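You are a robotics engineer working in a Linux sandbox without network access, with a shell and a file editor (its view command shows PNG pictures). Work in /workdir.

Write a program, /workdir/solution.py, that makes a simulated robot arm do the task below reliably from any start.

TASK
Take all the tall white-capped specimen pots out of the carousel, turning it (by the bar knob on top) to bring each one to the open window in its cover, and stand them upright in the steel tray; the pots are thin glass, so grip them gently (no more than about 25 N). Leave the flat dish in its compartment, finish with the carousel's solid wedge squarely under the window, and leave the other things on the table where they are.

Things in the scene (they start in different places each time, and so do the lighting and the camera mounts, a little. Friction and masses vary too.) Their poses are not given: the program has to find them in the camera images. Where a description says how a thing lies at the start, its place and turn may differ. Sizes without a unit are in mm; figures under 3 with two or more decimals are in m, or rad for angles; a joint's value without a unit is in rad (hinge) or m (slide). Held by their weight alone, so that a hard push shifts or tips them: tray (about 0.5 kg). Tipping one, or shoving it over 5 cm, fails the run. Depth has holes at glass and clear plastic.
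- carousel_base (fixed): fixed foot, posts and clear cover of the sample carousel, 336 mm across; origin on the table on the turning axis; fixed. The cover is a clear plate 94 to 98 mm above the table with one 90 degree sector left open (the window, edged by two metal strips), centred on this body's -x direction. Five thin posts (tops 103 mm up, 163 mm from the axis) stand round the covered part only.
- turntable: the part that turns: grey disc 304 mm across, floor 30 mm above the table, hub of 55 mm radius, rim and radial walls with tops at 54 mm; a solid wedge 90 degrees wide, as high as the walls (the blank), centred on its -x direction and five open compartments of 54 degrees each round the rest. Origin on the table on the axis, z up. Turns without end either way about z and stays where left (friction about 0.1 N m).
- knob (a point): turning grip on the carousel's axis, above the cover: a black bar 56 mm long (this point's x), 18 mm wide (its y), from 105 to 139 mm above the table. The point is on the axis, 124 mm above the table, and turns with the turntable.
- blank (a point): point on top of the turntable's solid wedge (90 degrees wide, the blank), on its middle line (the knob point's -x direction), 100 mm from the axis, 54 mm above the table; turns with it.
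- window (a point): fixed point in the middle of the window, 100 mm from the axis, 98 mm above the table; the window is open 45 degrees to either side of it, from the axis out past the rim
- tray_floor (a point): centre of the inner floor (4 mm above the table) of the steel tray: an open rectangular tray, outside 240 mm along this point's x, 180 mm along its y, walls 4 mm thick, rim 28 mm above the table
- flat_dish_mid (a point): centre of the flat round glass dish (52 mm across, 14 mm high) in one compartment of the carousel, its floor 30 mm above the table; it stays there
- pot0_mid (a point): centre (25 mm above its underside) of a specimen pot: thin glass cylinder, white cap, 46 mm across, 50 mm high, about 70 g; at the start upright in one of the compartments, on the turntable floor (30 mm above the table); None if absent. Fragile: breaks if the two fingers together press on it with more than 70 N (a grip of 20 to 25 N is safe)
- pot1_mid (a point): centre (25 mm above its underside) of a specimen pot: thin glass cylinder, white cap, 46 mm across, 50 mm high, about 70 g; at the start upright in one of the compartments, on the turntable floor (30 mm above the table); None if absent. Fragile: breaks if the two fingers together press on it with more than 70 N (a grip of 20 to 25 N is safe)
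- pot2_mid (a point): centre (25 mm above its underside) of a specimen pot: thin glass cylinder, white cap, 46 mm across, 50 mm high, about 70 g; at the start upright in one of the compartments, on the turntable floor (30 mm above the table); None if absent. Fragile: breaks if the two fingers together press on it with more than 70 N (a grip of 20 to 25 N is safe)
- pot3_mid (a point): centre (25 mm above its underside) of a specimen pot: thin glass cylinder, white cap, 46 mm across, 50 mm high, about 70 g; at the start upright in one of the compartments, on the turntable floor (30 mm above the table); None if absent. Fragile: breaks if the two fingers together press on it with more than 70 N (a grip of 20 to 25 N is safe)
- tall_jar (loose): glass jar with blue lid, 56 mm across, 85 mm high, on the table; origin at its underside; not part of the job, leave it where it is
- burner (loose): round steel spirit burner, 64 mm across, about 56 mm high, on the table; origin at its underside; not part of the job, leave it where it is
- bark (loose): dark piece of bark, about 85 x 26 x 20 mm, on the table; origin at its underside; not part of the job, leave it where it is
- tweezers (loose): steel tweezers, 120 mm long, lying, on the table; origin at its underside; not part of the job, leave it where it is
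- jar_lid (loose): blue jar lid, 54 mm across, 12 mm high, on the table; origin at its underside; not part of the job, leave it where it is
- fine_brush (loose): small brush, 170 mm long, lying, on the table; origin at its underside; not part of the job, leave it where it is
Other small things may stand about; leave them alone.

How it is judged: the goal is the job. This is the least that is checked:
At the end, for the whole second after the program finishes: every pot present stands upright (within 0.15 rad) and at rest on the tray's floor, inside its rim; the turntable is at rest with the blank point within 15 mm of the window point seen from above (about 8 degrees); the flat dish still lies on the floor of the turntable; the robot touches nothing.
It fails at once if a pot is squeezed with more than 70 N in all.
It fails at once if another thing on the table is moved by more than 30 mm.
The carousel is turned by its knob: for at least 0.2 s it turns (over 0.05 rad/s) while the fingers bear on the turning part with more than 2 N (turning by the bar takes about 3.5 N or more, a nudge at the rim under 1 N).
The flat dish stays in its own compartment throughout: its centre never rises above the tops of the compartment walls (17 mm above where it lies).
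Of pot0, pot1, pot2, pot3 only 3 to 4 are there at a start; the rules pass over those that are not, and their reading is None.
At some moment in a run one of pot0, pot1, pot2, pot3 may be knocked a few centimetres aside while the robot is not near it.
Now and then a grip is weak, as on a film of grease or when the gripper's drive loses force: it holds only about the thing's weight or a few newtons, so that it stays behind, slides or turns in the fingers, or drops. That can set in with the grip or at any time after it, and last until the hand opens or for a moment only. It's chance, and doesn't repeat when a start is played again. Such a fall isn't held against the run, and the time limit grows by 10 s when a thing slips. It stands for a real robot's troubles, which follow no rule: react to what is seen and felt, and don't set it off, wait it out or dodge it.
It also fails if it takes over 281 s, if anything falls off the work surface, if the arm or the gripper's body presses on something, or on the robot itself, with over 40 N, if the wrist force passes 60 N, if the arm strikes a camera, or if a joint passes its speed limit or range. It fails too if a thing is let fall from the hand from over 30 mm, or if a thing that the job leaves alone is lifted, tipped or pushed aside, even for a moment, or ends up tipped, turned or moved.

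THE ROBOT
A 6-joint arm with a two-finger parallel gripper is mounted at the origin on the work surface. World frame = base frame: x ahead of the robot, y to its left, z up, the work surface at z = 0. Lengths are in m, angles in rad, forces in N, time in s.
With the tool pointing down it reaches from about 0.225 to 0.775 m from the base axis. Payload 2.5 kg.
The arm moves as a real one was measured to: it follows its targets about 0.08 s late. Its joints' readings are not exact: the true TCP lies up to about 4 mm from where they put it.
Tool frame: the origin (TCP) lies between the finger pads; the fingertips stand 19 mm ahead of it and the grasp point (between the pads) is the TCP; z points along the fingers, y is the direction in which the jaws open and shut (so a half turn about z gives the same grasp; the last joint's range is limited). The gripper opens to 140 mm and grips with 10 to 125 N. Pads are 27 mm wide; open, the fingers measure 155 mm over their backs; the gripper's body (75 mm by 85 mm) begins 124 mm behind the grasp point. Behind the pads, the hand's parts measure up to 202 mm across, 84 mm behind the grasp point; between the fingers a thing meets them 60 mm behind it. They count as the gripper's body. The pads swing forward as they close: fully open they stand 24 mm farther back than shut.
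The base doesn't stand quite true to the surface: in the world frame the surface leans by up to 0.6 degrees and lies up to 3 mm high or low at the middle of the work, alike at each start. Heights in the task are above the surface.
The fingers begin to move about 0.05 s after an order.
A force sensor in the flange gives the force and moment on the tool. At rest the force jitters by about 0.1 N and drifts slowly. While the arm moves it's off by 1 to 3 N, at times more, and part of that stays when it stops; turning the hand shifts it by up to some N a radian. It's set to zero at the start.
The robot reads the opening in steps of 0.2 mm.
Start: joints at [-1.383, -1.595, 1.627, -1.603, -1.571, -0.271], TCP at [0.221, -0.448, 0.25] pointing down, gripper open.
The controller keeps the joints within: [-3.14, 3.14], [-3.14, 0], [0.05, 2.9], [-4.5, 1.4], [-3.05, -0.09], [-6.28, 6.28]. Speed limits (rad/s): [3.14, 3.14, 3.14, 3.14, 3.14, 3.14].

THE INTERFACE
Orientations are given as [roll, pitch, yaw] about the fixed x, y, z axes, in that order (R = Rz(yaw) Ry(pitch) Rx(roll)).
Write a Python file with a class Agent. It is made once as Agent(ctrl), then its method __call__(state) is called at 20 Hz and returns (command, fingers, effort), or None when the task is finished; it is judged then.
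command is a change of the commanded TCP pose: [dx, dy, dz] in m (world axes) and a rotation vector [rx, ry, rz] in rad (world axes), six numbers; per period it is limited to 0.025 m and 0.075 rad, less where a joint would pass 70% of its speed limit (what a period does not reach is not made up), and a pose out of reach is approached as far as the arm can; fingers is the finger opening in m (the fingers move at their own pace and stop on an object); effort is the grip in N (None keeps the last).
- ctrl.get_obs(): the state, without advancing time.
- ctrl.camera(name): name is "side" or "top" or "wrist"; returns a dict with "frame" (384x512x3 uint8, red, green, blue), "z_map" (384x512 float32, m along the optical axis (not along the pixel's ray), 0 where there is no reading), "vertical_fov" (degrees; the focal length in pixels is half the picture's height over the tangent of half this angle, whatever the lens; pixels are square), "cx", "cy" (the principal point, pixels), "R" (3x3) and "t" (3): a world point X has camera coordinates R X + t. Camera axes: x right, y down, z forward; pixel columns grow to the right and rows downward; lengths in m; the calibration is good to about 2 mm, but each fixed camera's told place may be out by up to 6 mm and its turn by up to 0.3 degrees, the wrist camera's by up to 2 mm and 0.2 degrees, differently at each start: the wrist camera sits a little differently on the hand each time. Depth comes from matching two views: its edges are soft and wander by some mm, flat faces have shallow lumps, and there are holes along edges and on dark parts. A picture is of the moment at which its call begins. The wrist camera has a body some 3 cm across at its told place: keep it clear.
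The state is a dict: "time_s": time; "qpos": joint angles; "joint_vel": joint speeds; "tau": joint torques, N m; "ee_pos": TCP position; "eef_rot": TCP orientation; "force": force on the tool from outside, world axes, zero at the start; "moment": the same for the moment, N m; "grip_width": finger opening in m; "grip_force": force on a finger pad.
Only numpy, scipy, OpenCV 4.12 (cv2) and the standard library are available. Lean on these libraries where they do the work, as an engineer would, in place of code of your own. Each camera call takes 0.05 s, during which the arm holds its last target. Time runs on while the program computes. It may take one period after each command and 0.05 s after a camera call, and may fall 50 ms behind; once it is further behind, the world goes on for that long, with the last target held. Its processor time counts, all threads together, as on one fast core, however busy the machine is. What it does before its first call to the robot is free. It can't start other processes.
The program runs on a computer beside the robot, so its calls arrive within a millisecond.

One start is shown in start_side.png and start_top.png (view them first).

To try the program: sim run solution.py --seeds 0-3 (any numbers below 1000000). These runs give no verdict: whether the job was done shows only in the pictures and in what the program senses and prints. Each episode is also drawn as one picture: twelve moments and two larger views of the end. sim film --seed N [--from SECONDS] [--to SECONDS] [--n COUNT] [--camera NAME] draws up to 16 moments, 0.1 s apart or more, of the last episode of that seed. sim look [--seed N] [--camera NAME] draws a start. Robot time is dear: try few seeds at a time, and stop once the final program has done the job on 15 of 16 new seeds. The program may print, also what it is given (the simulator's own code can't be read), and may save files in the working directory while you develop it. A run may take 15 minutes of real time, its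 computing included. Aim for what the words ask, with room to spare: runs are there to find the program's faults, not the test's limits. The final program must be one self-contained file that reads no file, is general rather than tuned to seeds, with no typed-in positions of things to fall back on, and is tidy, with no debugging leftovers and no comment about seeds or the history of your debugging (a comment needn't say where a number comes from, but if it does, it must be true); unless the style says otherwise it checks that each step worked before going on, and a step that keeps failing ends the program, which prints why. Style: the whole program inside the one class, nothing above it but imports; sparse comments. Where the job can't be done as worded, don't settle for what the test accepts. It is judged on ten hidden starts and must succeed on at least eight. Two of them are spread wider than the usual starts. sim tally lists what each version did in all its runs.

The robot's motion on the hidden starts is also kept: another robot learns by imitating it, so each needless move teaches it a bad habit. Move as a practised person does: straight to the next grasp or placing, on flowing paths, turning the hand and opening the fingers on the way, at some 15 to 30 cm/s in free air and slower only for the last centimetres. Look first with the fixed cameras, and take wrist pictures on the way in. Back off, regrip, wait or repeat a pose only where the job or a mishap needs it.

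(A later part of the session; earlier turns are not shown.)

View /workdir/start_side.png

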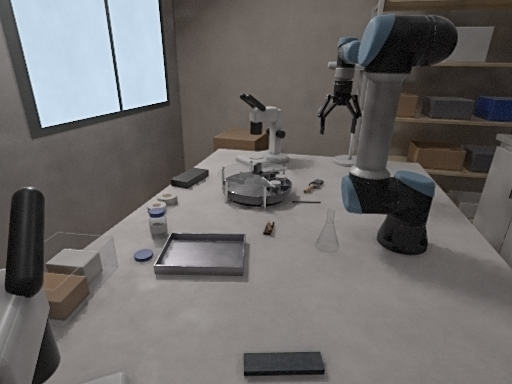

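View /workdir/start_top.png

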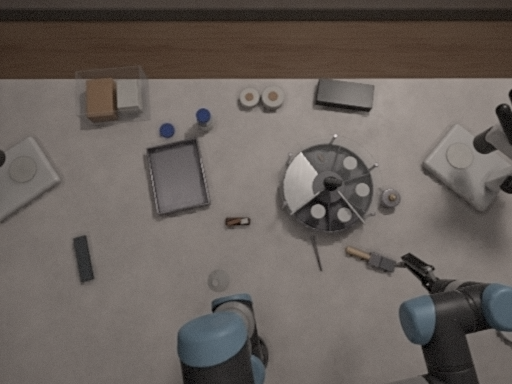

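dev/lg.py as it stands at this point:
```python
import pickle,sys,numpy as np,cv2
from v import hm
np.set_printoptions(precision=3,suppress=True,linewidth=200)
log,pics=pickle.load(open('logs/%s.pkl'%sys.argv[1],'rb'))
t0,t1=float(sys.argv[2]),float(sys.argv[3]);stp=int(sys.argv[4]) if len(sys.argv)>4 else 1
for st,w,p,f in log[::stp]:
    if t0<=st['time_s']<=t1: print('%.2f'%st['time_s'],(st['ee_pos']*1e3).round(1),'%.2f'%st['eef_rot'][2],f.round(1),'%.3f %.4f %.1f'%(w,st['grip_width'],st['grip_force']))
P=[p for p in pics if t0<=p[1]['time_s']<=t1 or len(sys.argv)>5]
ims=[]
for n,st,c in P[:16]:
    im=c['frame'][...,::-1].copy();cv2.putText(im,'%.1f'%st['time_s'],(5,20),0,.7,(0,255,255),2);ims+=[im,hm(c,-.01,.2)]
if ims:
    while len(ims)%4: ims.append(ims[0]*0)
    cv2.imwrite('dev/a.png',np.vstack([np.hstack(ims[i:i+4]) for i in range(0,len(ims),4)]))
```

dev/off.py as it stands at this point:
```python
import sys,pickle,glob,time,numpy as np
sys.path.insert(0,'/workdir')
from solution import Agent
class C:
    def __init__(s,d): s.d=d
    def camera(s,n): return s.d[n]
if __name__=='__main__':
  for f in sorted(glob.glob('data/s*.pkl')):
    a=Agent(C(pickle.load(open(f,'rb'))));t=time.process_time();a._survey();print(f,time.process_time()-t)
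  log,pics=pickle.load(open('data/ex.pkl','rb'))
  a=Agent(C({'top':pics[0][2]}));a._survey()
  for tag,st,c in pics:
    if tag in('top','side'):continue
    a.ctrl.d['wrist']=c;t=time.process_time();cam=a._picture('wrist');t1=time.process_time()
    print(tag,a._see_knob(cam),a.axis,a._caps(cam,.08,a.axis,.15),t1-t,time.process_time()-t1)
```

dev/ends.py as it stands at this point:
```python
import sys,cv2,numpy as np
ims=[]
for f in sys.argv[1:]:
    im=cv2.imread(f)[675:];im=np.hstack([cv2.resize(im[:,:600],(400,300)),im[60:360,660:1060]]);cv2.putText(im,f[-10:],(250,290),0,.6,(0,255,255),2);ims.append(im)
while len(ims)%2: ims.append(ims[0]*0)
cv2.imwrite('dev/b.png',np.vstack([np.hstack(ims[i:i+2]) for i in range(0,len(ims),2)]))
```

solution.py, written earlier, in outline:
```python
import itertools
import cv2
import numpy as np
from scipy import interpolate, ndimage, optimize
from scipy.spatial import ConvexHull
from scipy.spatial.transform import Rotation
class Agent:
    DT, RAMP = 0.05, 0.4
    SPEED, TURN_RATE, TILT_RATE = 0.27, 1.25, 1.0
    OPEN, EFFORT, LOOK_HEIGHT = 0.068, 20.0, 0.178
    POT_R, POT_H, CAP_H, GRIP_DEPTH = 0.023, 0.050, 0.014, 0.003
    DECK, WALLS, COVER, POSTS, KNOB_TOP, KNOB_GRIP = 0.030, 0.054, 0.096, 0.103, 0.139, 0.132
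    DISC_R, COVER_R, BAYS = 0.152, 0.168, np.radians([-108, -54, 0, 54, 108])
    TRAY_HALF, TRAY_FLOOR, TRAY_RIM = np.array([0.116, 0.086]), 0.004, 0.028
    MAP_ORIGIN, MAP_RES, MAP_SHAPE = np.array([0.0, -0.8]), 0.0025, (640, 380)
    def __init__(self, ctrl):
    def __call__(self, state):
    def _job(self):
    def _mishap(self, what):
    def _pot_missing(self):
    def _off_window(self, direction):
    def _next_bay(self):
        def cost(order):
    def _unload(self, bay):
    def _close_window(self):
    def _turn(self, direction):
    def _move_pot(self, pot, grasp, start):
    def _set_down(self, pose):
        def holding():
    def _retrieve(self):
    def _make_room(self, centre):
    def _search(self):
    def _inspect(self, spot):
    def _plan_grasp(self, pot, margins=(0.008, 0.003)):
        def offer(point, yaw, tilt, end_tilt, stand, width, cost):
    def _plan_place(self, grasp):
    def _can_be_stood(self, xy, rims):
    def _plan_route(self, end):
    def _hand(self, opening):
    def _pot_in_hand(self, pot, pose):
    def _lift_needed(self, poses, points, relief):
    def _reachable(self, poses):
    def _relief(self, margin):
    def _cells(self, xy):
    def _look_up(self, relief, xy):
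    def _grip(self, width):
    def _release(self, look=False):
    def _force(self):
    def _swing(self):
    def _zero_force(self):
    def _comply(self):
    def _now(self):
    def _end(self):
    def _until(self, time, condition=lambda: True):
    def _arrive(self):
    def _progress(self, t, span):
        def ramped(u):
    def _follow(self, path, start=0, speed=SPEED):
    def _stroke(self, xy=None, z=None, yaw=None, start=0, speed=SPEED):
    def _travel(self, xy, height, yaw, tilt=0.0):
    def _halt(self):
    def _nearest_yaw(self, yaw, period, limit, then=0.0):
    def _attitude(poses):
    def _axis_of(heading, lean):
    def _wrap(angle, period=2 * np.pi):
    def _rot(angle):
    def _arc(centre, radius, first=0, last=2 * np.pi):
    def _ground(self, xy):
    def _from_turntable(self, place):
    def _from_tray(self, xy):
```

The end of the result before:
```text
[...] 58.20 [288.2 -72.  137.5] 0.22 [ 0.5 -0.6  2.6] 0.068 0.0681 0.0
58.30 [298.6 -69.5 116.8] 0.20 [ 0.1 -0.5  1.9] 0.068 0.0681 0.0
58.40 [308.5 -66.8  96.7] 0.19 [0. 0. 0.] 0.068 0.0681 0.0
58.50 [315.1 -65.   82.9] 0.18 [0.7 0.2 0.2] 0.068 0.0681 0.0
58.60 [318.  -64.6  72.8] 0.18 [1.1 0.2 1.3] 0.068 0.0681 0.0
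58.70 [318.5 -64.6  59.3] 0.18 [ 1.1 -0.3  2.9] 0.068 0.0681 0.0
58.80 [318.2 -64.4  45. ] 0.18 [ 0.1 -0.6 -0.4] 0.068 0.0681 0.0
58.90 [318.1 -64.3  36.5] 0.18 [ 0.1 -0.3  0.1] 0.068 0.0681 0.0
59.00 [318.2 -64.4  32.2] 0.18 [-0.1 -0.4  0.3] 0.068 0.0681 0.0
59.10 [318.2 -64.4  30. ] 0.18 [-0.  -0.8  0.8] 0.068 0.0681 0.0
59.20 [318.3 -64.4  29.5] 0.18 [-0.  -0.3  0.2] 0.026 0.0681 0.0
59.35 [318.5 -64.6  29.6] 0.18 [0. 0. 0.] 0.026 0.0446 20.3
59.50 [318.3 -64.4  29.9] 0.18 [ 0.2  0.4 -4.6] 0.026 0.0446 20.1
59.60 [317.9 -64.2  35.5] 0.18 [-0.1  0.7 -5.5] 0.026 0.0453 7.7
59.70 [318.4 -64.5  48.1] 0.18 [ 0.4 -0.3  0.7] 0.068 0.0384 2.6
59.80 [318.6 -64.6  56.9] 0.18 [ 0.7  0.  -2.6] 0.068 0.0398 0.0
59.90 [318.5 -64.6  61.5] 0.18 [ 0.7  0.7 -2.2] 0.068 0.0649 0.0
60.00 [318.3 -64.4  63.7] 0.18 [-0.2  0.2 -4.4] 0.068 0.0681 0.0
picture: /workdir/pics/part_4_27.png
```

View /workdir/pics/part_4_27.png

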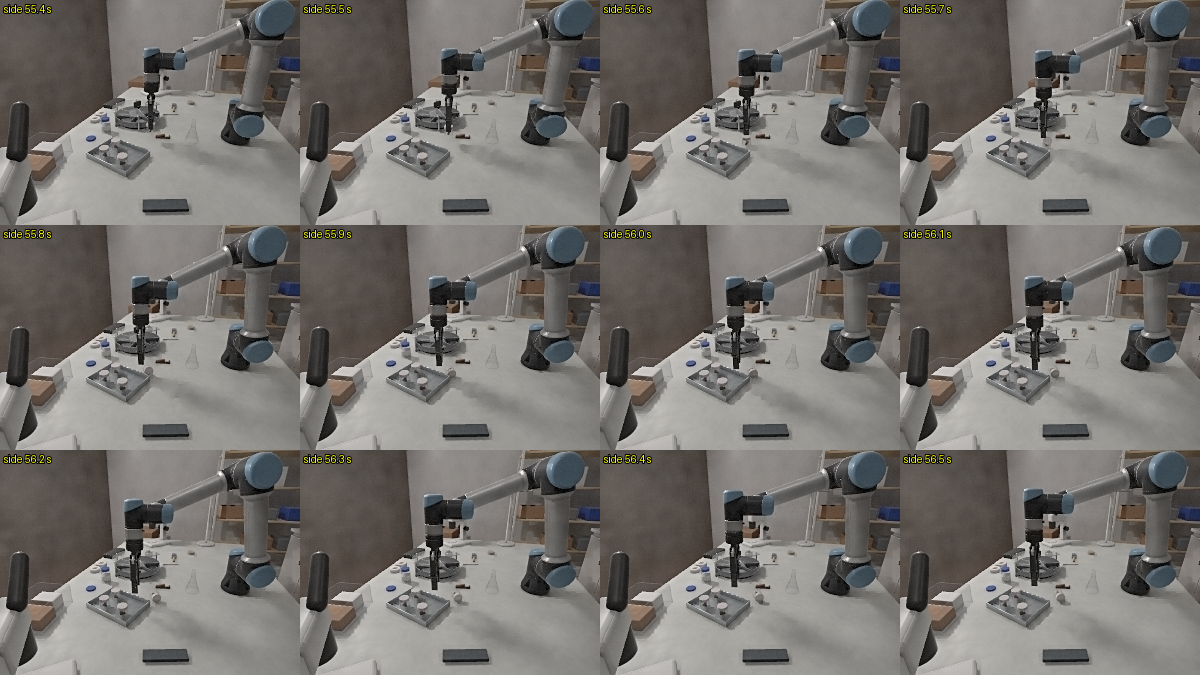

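```bash
cd /workdir; sim film --seed 27 --from 57 --to 66 --n 16 --camera side; python3 dev/lg.py 18038_12388 56.5 66 4 | cut -c1-100
```

View /workdir/pics/part_5_27.png

View /workdir/dev/a.png

```text
picture: /workdir/pics/part_5_27.png
56.50 [491.6 279.3 137.8] -2.96 [ 0.5 -1.   0.1] 0.068 0.0681 0.0
56.75 [491.2 279.  138.6] -2.96 [ 1.  -1.  -0.8] 0.068 0.0681 0.0
56.95 [481.3 267.4 142.7] -2.96 [ 2.3  1.2 -1.3] 0.068 0.0681 0.0
57.15 [453.8 234.8 155. ] -2.96 [ 0.8 -1.3 -2. ] 0.068 0.0681 0.0
57.35 [436.2 214.  163. ] -2.96 [ 0.4 -2.1 -0.3] 0.068 0.0681 0.0
57.55 [434.6 212.2 163.4] -2.96 [ 0.8 -0.5 -0.9] 0.068 0.0681 0.0
57.80 [432.9 211.3 163.3] -2.96 [ 1.7  0.4 -0.3] 0.068 0.0681 0.0
58.00 [413.3 200.4 162.9] -2.96 [-0.7 -1.8 -0.9] 0.068 0.0681 0.0
58.20 [405.5 196.  162.9] -2.96 [ 1.2 -0.8 -1. ] 0.068 0.0681 0.0
58.45 [405.4 196.  162.8] -2.96 [ 1.2 -1.5 -0.7] 0.068 0.0681 0.0
58.65 [403.1 195.9 158.2] -3.03 [ 1.3 -0.8 -0.7] 0.068 0.0681 0.0
58.85 [395.1 195.7 144.8] 3.06 [ 0.3 -1.8 -2.3] 0.068 0.0681 0.0
59.05 [386.8 195.6 131.1] 2.86 [ 1.7 -0.7 -2.2] 0.068 0.0681 0.0
59.25 [379.4 195.5 118.5] 2.68 [ 1.3 -0.9 -1.4] 0.068 0.0681 0.0
59.45 [372.5 195.4 106.9] 2.51 [ 1.2 -1.5 -2.2] 0.068 0.0681 0.0
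59.65 [366.1 195.3  96.1] 2.35 [ 1.4 -2.5 -1.3] 0.068 0.0681 0.0
59.85 [360.3 195.3  86.1] 2.20 [ 1.3 -3.7 -1.4] 0.068 0.0681 0.0
60.05 [356.8 195.4  79.8] 2.11 [-0.   0.5  0.7] 0.068 0.0681 0.0
60.25 [356.5 195.4  70. ] 2.10 [ 0.6 -1.   2. ] 0.068 0.0681 0.0
60.45 [356.3 195.2  46.6] 2.10 [-0.5 -0.4  0.6] 0.068 0.0681 0.0
60.65 [356.3 195.2  32.8] 2.10 [-0.1 -0.4  0.7] 0.068 0.0681 0.0
60.85 [356.3 195.2  26.7] 2.10 [0.3 0.5 0.7] 0.068 0.0681 0.0
61.05 [356.3 195.2  23. ] 2.10 [0.3 0.1 0.8] 0.068 0.0681 0.0
61.30 [356.4 195.2  22.8] 2.10 [-0.3  0.1  1. ] 0.026 0.0449 23.2
61.50 [356.2 195.1  25.9] 2.10 [-0.5 -0.5 -2. ] 0.026 0.0449 23.1
61.70 [357.1 195.9  35.6] 2.10 [-0.9  0.5 -2. ] 0.026 0.0449 23.0
61.90 [360.  197.8  40.5] 2.10 [-0.   0.3 -1.2] 0.026 0.0449 23.0
62.10 [365.  201.1  46.2] 2.10 [-0.7  0.9 -0.5] 0.026 0.0449 23.0
62.30 [372.2 206.   52.3] 2.10 [ 0.2  0.3 -0.8] 0.026 0.0449 23.0
62.50 [382.6 213.   59.1] 2.10 [-1.9  1.8 -0.8] 0.026 0.0449 23.0
62.70 [397.5 223.1  67. ] 2.10 [-1.3  0.9 -0. ] 0.026 0.0449 23.0
62.90 [415.6 235.   75. ] 2.10 [-1.3  0.1  1.4] 0.026 0.0449 23.0
63.10 [433.8 247.2  79.8] 2.10 [-1.9  1.4  0.4] 0.026 0.0449 23.0
63.30 [452.  259.4  79.5] 2.10 [-2.3  2.1  1.9] 0.026 0.0449 23.0
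63.50 [470.3 271.7  77.6] 2.10 [-1.   1.3  2.2] 0.026 0.0449 23.0
63.75 [488.5 284.   74.1] 2.10 [ 0.5 -1.2 -1.8] 0.026 0.0449 23.0
63.95 [500.  291.4  67.9] 2.10 [0.6 0.3 0.1] 0.026 0.0449 23.0
64.15 [501.4 292.5  61.9] 2.10 [-0.7  0.   0.1] 0.026 0.0449 23.0
64.35 [501.4 292.5  55.8] 2.10 [ 0.2 -0.   0.7] 0.026 0.0449 23.0
64.55 [501.4 292.5  49.6] 2.10 [ 0.3 -0.1  0.1] 0.026 0.0449 23.0
64.75 [501.4 292.5  43.5] 2.10 [0.4 0.1 0.5] 0.026 0.0449 23.0
64.95 [501.4 292.5  38.4] 2.10 [0.1 0.1 0.1] 0.026 0.0449 23.0
65.15 [501.6 292.7  37.6] 2.10 [-0.3 -0.8  1.6] 0.026 0.0449 23.6
65.40 [501.5 292.6  37.1] 2.10 [ 1.4  0.7 -6.9] 0.068 0.0679 0.0
65.60 [501.3 292.6  41.9] 2.10 [ 1.5  0.7 -7.5] 0.068 0.0681 0.0
65.80 [501.4 292.6  64.2] 2.10 [ 1.1  0.3 -6.7] 0.068 0.0681 0.0
66.00 [501.9 290.8  84.2] 2.11 [-0.5  0.5 -7. ] 0.068 0.0681 0.0
```

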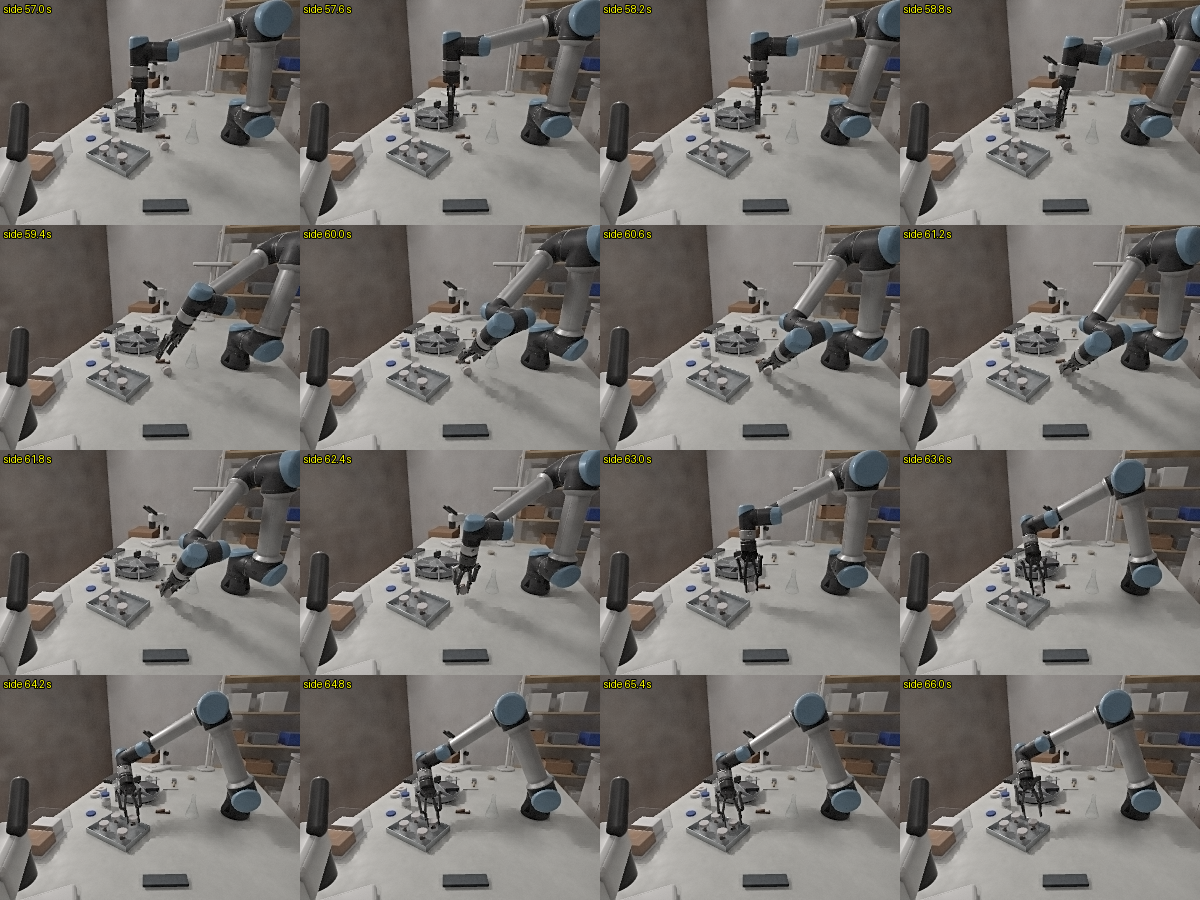

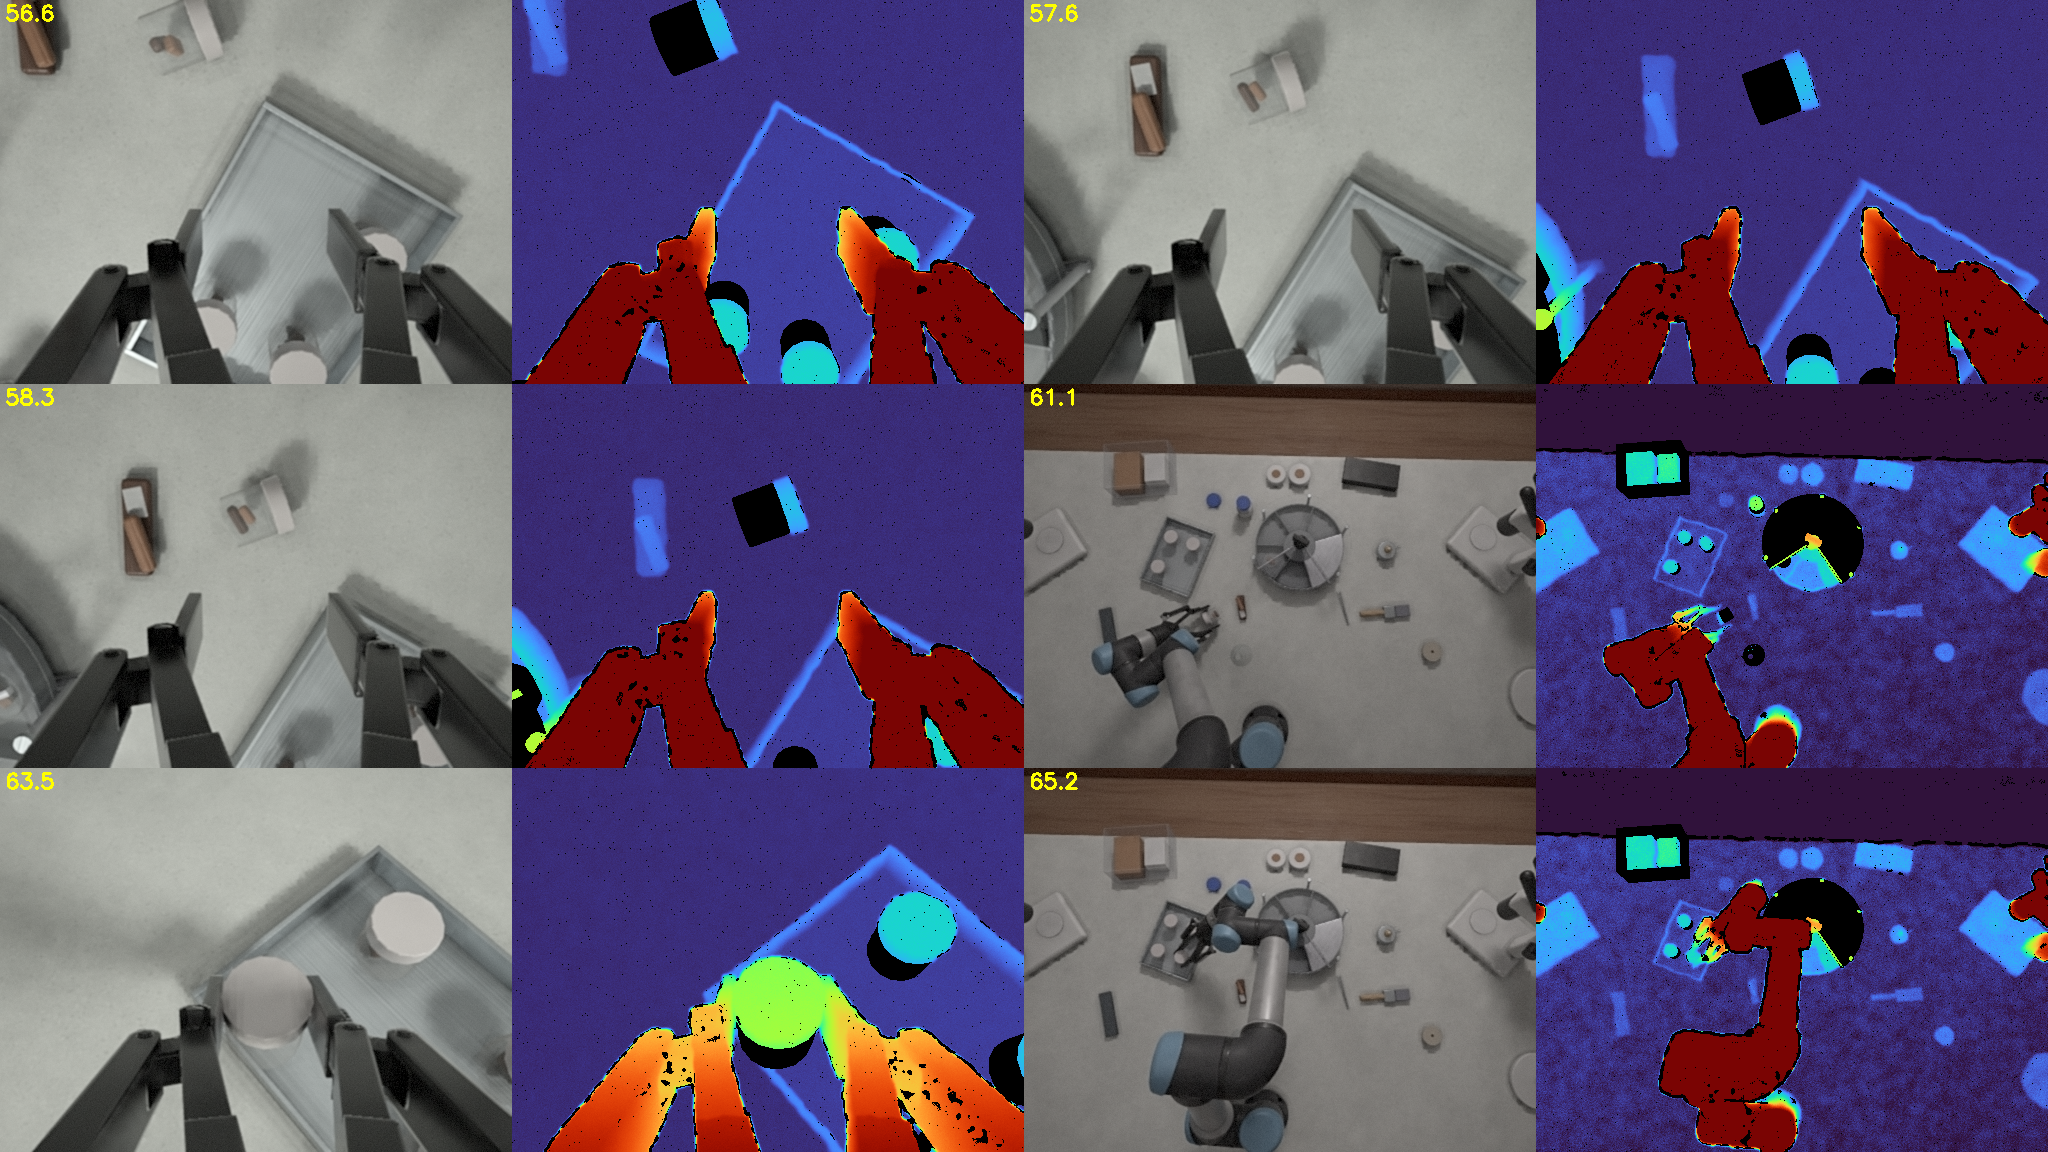

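```bash
cd /workdir; python3 - <<'E'
import pickle,cv2,numpy as np
log,p=pickle.load(open('/workdir/logs/18038_12388.pkl','rb'))
T=[x for x in p if 21<x[1]['time_s']<48][:20]
r=[]
for n,st,c in T:
    im=c['frame'][...,::-1].copy();cv2.putText(im,'%.1f'%st['time_s'],(5,25),0,.9,(0,255,255),2);r.append(im)
while len(r)%4:r.append(r[0]*0)
cv2.imwrite('/workdir/dev/a.png',np.vstack([np.hstack(r[i:i+4]) for i in range(0,len(r),4)]))
E
```

View /workdir/dev/a.png

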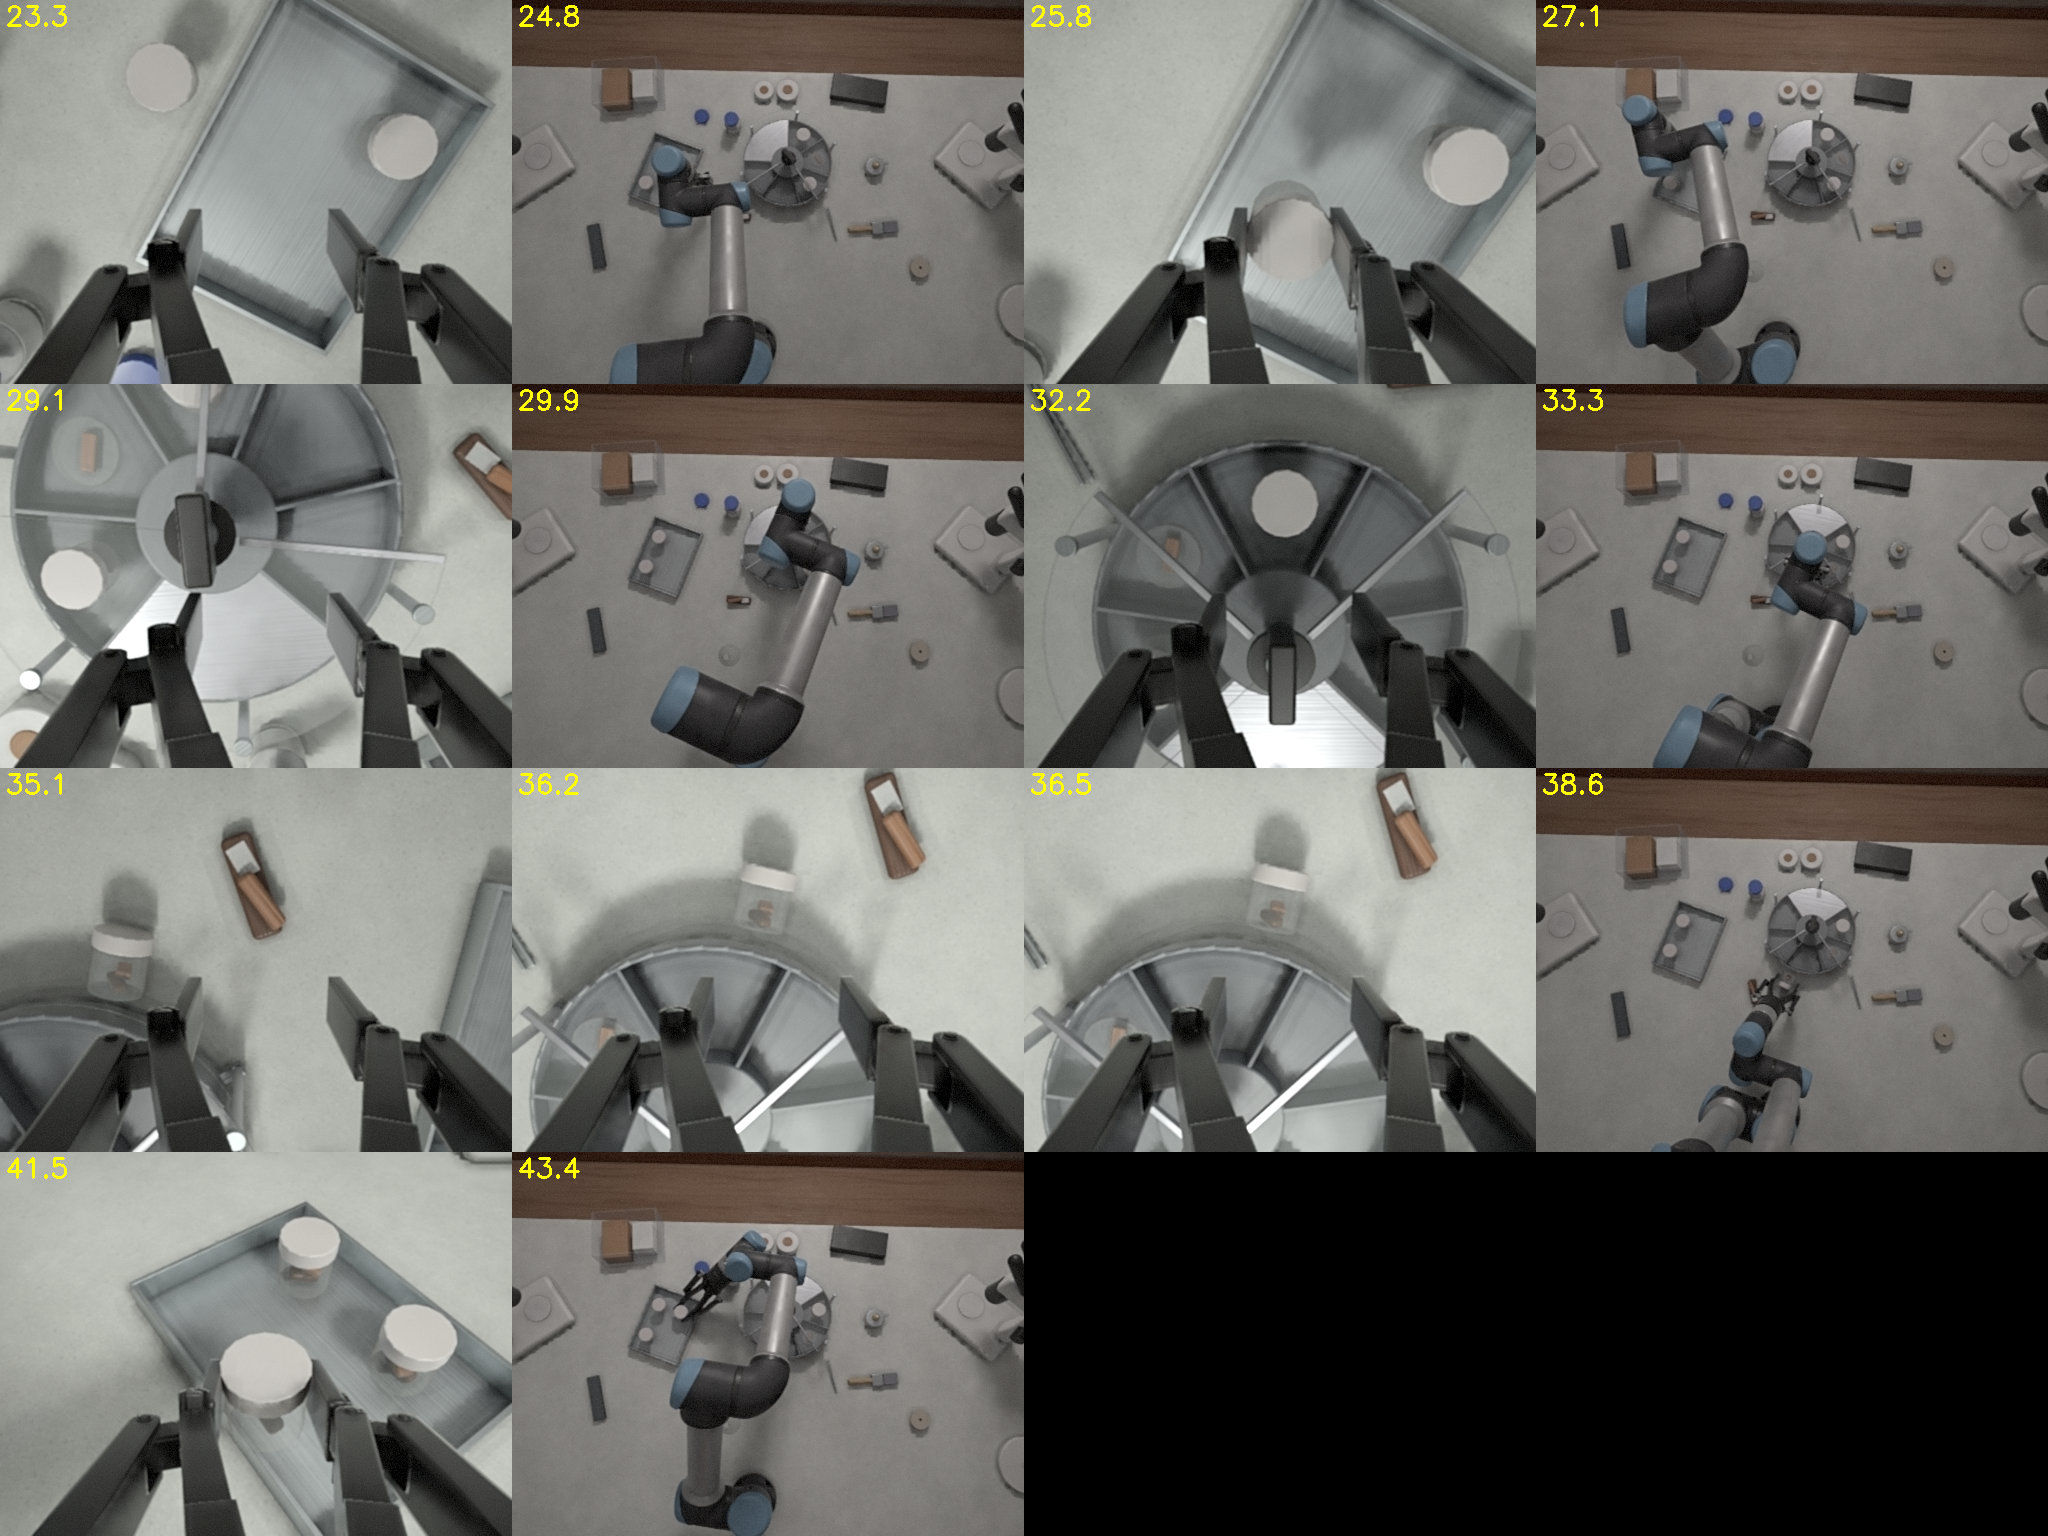

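```bash
cd /workdir; cat > dev/off6.py <<'E'
import sys,pickle,numpy as np,time
sys.path.insert(0,'/workdir')
from solution import Agent
from off import C
np.set_printoptions(precision=3,suppress=True)
log,pics=pickle.load(open('logs/18037_12390.pkl','rb'))
a=Agent(C({'top':pics[0][2]}));a._survey()
for pot in [(np.array([.318,-.064,.023]),h,np.pi/2) for h in (2.9,-3.,2.5)]+[(np.array([.45,.0,.025]),0.,np.pi)]:
    a.goal=np.r_[pot[0][:2],.16,.2,0]
    for i in range(3):
        g=a._plan_grasp(pot);a.goal=g['pose'].copy();a.load=a._pot_in_hand(pot,g['pose']);t=time.process_time();p=a._plan_place(g)
        w=a._attitude(p).apply(a.load)+p[:3];ax=(w[12:].mean(0)-w[:12].mean(0))/.05
        print(g['stand'],g['pose'],'->',p,w.mean(0),ax,'%.2f'%(time.process_time()-t));a.load=a.load[:0];a.goal=p
        if g['stand']:break
        c=w.mean(0);c[2]-=a._ground(c);pot=(c,np.arctan2(ax[1],ax[0]),np.pi/2)
    print()
E
python3 dev/off6.py; python3 -m pyflakes solution.py 2>/dev/null; sim run solution.py --seeds 100-107
```

```text
False [ 0.318 -0.064  0.039 -0.242  0.   ] -> [ 0.393  0.236  0.045 -0.242 -0.   ] [0.393 0.236 0.033] [-0.971  0.239  0.   ] 0.02
True [ 0.385  0.238  0.038 -0.242 -0.785] -> [ 0.482  0.21   0.043 -0.765  0.785] [0.478 0.214 0.035] [ 0. -0.  1.] 0.01

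False [ 0.318 -0.064  0.039  0.142  0.   ] -> [ 0.393  0.236  0.045  0.142 -0.   ] [0.393 0.236 0.033] [-0.99  -0.141  0.   ] 0.02
True [ 0.385  0.235  0.038  0.142 -0.785] -> [ 0.467  0.29   0.044 -0.382  0.785] [0.462 0.292 0.036] [ 0. -0.  1.] 0.01

False [ 0.318 -0.064  0.039 -0.642  0.   ] -> [ 0.393  0.236  0.045 -0.642 -0.   ] [0.393 0.236 0.033] [-0.801  0.598  0.   ] 0.02
True [ 0.387  0.241  0.038 -0.642 -0.785] -> [ 0.482  0.211  0.043 -0.642  0.785] [0.478 0.214 0.035] [0. 0. 1.] 0.01

False [0.45  0.    0.036 0.349 0.785] -> [ 0.384  0.226  0.033 -0.175 -0.785] [0.39  0.225 0.033] [ 0.985 -0.174  0.   ] 0.02
True [ 0.398  0.224  0.038 -0.175  0.785] -> [ 0.458  0.295  0.044 -0.698 -0.785] [0.462 0.292 0.036] [0. 0. 1.] 0.01

seed 100: ran (39.0 s)
  peaks (forces smoothed over 0.04 s; joint_speed as a share of its limit): {'wrist_N': 8.28, 'joint_speed': 0.45}
  printed:
    Done: 3 pots in the tray, blank 0.2 deg off the window
seed 101: ran (44.85 s)
  peaks (forces smoothed over 0.04 s; joint_speed as a share of its limit): {'wrist_N': 9.26, 'joint_speed': 0.47}
  printed:
    Done: 4 pots in the tray, blank 0.2 deg off the window
seed 102: ran (50.6 s)
  peaks (forces smoothed over 0.04 s; joint_speed as a share of its limit): {'wrist_N': 7.63, 'joint_speed': 0.44}
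  printed:
    Done: 4 pots in the tray, blank 0.0 deg off the window
seed 103: ran (36.5 s)
  peaks (forces smoothed over 0.04 s; joint_speed as a share of its limit): {'wrist_N': 9.93, 'joint_speed': 0.4}
  printed:
    Done: 3 pots in the tray, blank 0.5 deg off the window
seed 104: ran (48.05 s)
  peaks (forces smoothed over 0.04 s; joint_speed as a share of its limit): {'wrist_N': 9.94, 'joint_speed': 0.5}
  printed:
    Done: 4 pots in the tray, blank 0.1 deg off the window
seed 105: ran (36.8 s)
  peaks (forces smoothed over 0.04 s; joint_speed as a share of its limit): {'wrist_N': 20.12, 'joint_speed': 0.46}
  printed:
    Done: 3 pots in the tray, blank 0.0 deg off the window
seed 106: ran (39.95 s)
  peaks (forces smoothed over 0.04 s; joint_speed as a share of its limit): {'wrist_N': 8.32, 'joint_speed': 0.44}
  printed:
    Done: 3 pots in the tray, blank 0.1 deg off the window
seed 107: ran (38.12 s, 0.07 s of it while the program computed)
  peaks (forces smoothed over 0.04 s; joint_speed as a share of its limit): {'wrist_N': 8.87, 'joint_speed': 0.5}
  printed:
    Done: 3 pots in the tray, blank 0.3 deg off the window
seed 100 drawn, picture: /workdir/pics/film_50_100.png
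seed 101 drawn, picture: /workdir/pics/film_50_101.png
seed 102 drawn, picture: /workdir/pics/film_50_102.png
seed 103 drawn, picture: /workdir/pics/film_50_103.png
seed 104 drawn, picture: /workdir/pics/film_50_104.png
seed 105 drawn, picture: /workdir/pics/film_50_105.png
seed 106 drawn, picture: /workdir/pics/film_50_106.png
seed 107 drawn, picture: /workdir/pics/film_50_107.png
8 run
```

```bash
cd /workdir; python3 dev/ends.py pics/film_50_*.png; cp dev/b.png dev/a.png; sim run solution.py --seeds 108-115; python3 dev/ends.py $(ls pics/film_*_10[89].png pics/film_*_11[0-5].png); sim tally | tail -2
```

View /workdir/dev/a.png

View /workdir/dev/b.png

```text
seed 108: ran (43.35 s)
  peaks (forces smoothed over 0.04 s; joint_speed as a share of its limit): {'wrist_N': 22.36, 'joint_speed': 0.41}
  printed:
    Done: 4 pots in the tray, blank 0.1 deg off the window
seed 109: ran (36.9 s)
  peaks (forces smoothed over 0.04 s; joint_speed as a share of its limit): {'wrist_N': 19.82, 'joint_speed': 0.45}
  printed:
    Done: 3 pots in the tray, blank 0.5 deg off the window
seed 110: ran (31.75 s)
  peaks (forces smoothed over 0.04 s; joint_speed as a share of its limit): {'wrist_N': 9.7, 'joint_speed': 0.44}
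  printed:
    Done: 3 pots in the tray, blank 0.5 deg off the window
seed 111: ran (41.65 s)
  peaks (forces smoothed over 0.04 s; joint_speed as a share of its limit): {'wrist_N': 8.15, 'joint_speed': 0.49}
  printed:
    Done: 3 pots in the tray, blank 0.9 deg off the window
seed 112: ran (45.65 s)
  peaks (forces smoothed over 0.04 s; joint_speed as a share of its limit): {'wrist_N': 11.74, 'joint_speed': 0.5}
  printed:
    Done: 4 pots in the tray, blank 0.6 deg off the window
seed 113: ran (35.7 s)
  peaks (forces smoothed over 0.04 s; joint_speed as a share of its limit): {'wrist_N': 9.06, 'joint_speed': 0.48}
  printed:
    Done: 3 pots in the tray, blank 0.6 deg off the window
seed 114: ran (53.2 s)
  peaks (forces smoothed over 0.04 s; joint_speed as a share of its limit): {'wrist_N': 8.47, 'joint_speed': 0.47}
  printed:
    Done: 4 pots in the tray, blank 0.1 deg off the window
seed 115: ran (46.95 s)
  peaks (forces smoothed over 0.04 s; joint_speed as a share of its limit): {'wrist_N': 12.9, 'joint_speed': 0.49}
  printed:
    Done: 4 pots in the tray, blank 0.4 deg off the window
seed 108 drawn, picture: /workdir/pics/film_58_108.png
seed 109 drawn, picture: /workdir/pics/film_58_109.png
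seed 110 drawn, picture: /workdir/pics/film_58_110.png
seed 111 drawn, picture: /workdir/pics/film_58_111.png
seed 112 drawn, picture: /workdir/pics/film_58_112.png
seed 113 drawn, picture: /workdir/pics/film_58_113.png
seed 114 drawn, picture: /workdir/pics/film_58_114.png
seed 115 drawn, picture: /workdir/pics/film_58_115.png
8 run
version 11, dev/drop.py: 3 runs, on seeds 14,27-28; peak wrist force 18 N, highest fall 30 mm, largest shift of a thing to be left alone 92 mm
version 12, solution.py as it stands: 16 runs, on seeds 100-115; peak wrist force 22 N, highest fall 0 mm, largest shift of a thing to be left alone 0 mm
```

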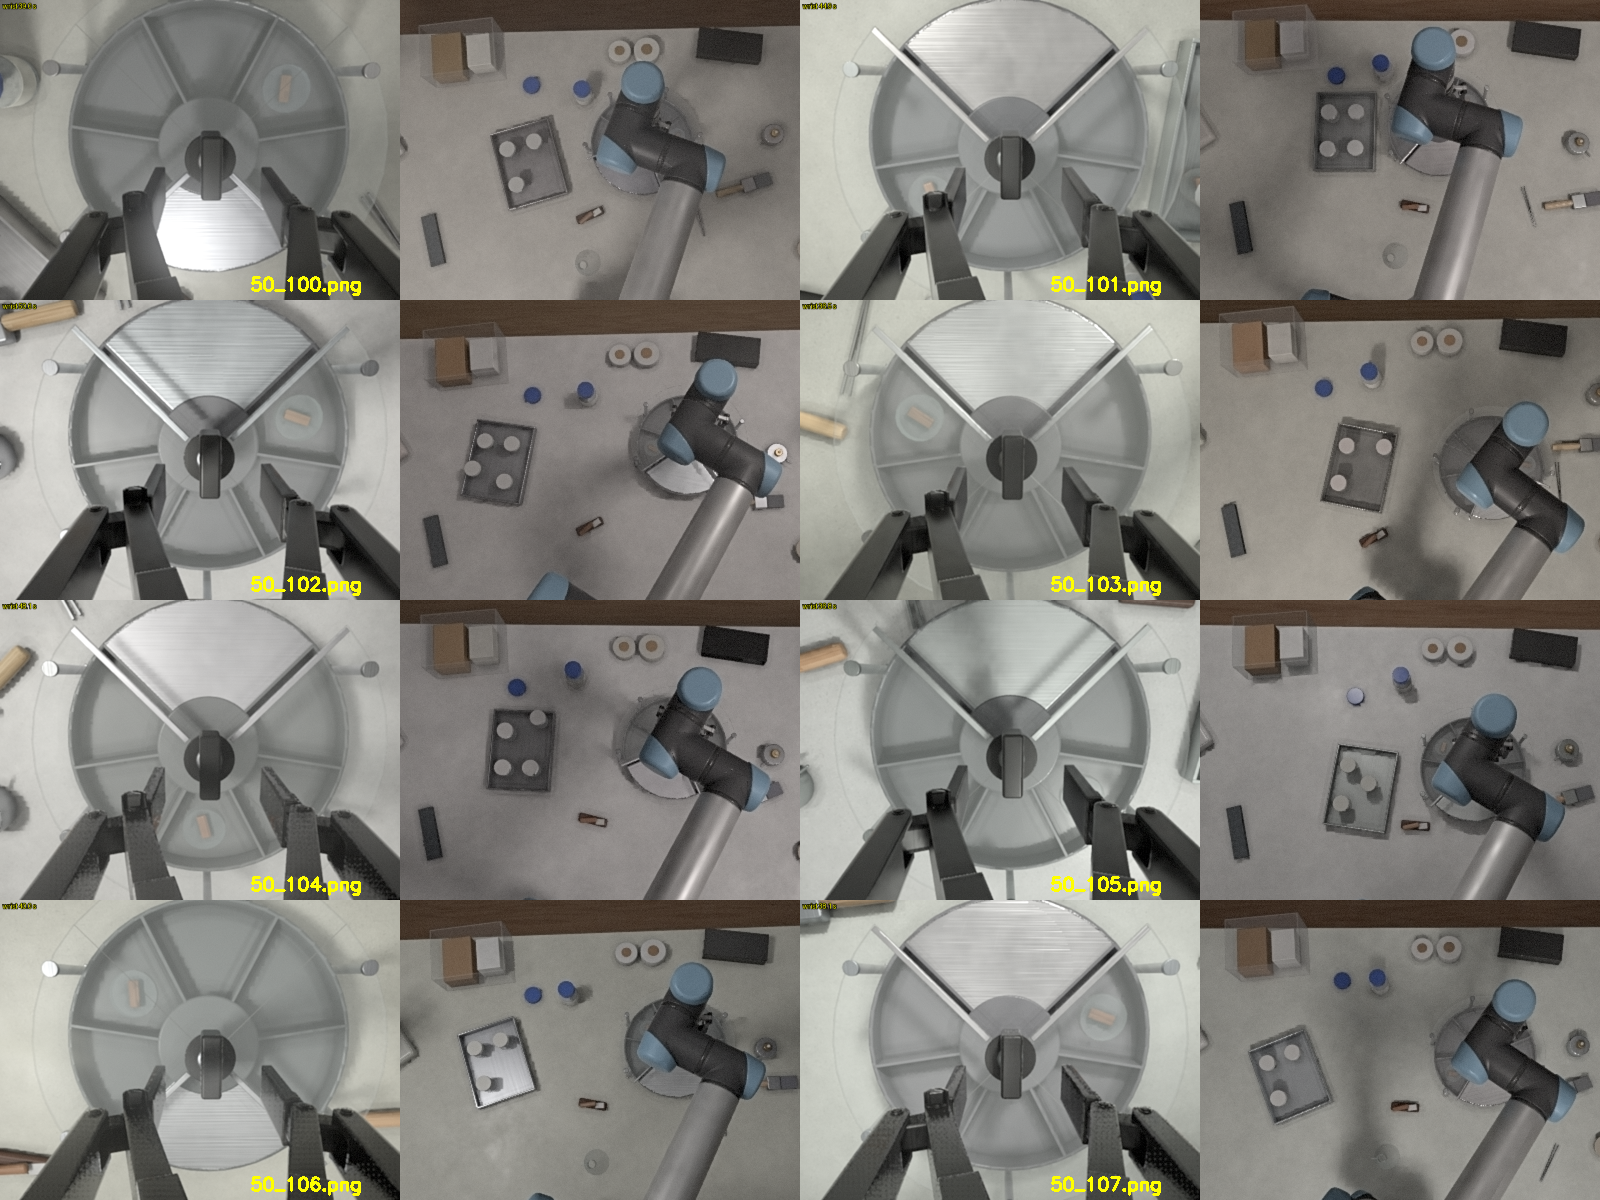

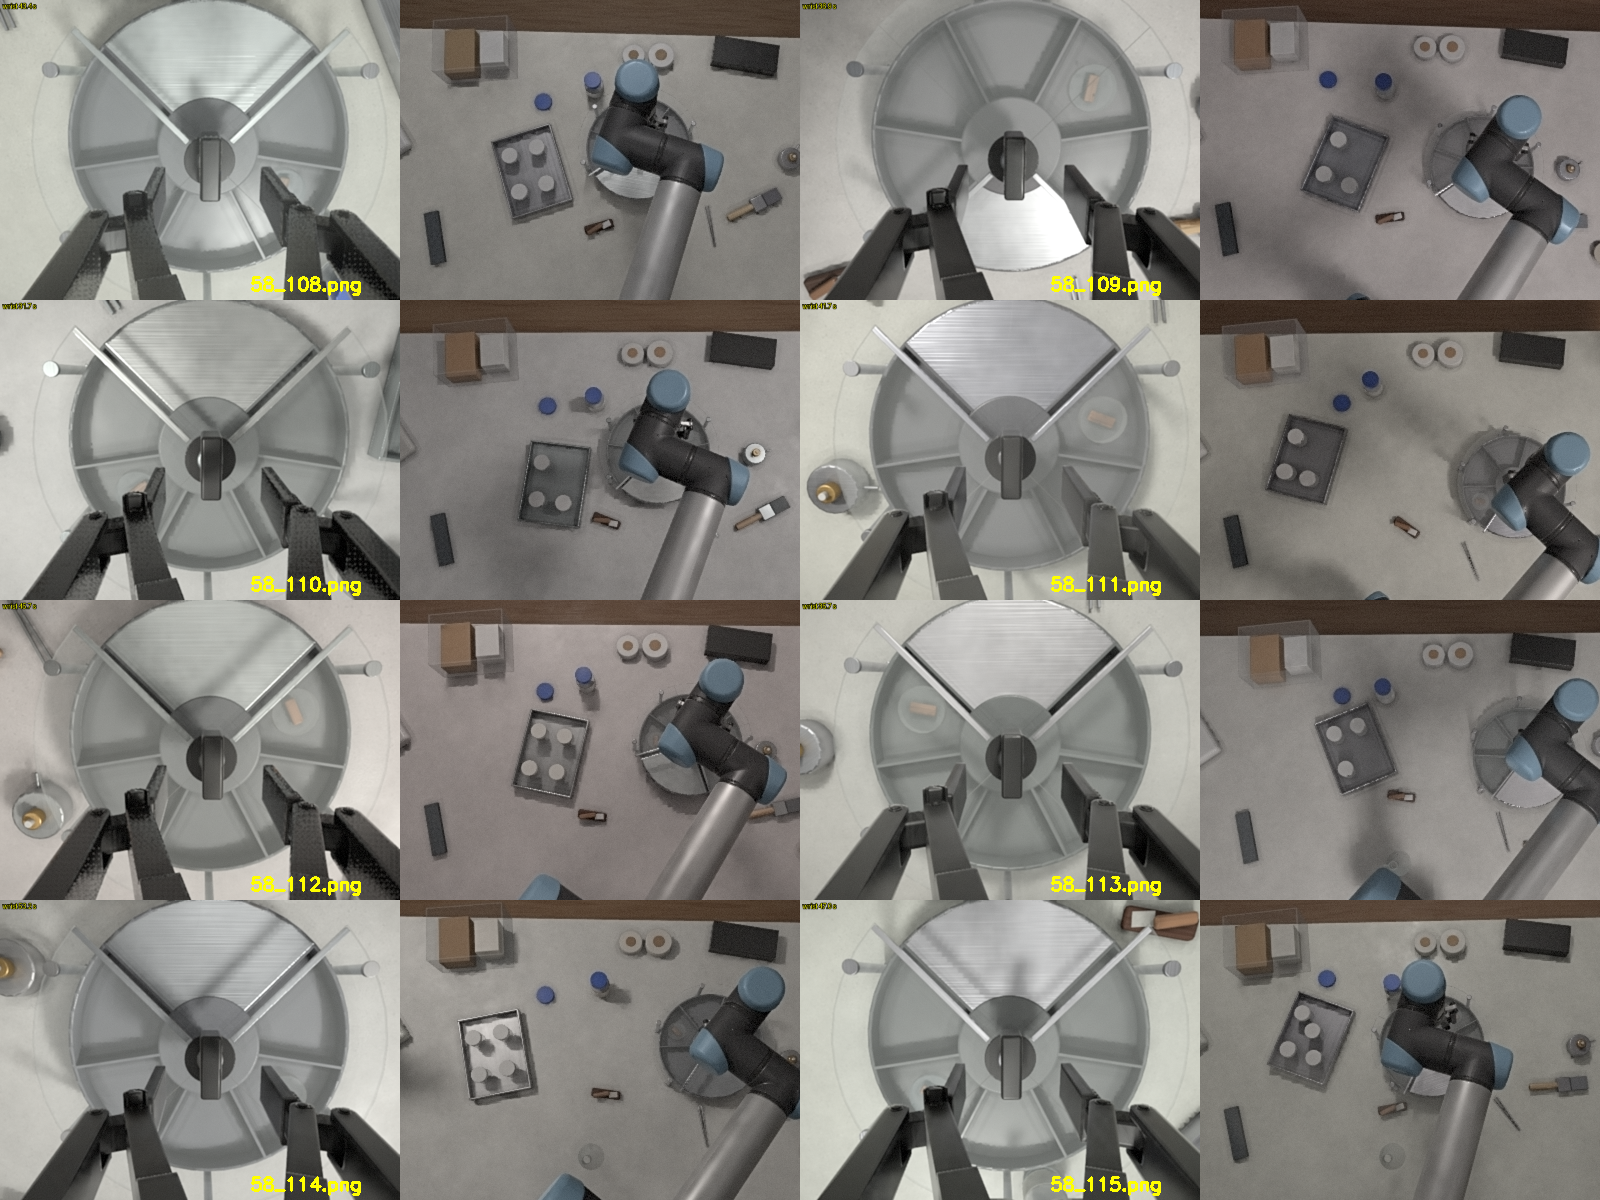

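```bash
cd /workdir; rm -rf logs data __pycache__ dev/__pycache__; grep -nE "^[^ ]" solution.py; grep -nE "print\(|#|open\(|seed" solution.py; wc -l solution.py; sim tally | tail -1
```

```text
1:import itertools
3:import cv2
4:import numpy as np
5:from scipy import interpolate, ndimage, optimize
6:from scipy.spatial import ConvexHull
7:from scipy.spatial.transform import Rotation
10:class Agent:
47:            print(f"Done: {len(self.in_tray)} pots in the tray, blank {off:.1f} deg off the window")
50:            print(f"Stopped: {reason}")
59:    # The job
75:        print(f"{self.state['time_s']:.1f} s: {what}")
191:    # Pots that have got away
271:    # Planning against the relief
418:    # Fingers and force
458:    # Motion
537:    # Geometry
578:    # Pictures
632:    # The first look, with the top camera
717:    # Later looks
877 solution.py
version 12, solution.py as it stands: 16 runs, on seeds 100-115; peak wrist force 22 N, highest fall 0 mm, largest shift of a thing to be left alone 0 mm
```

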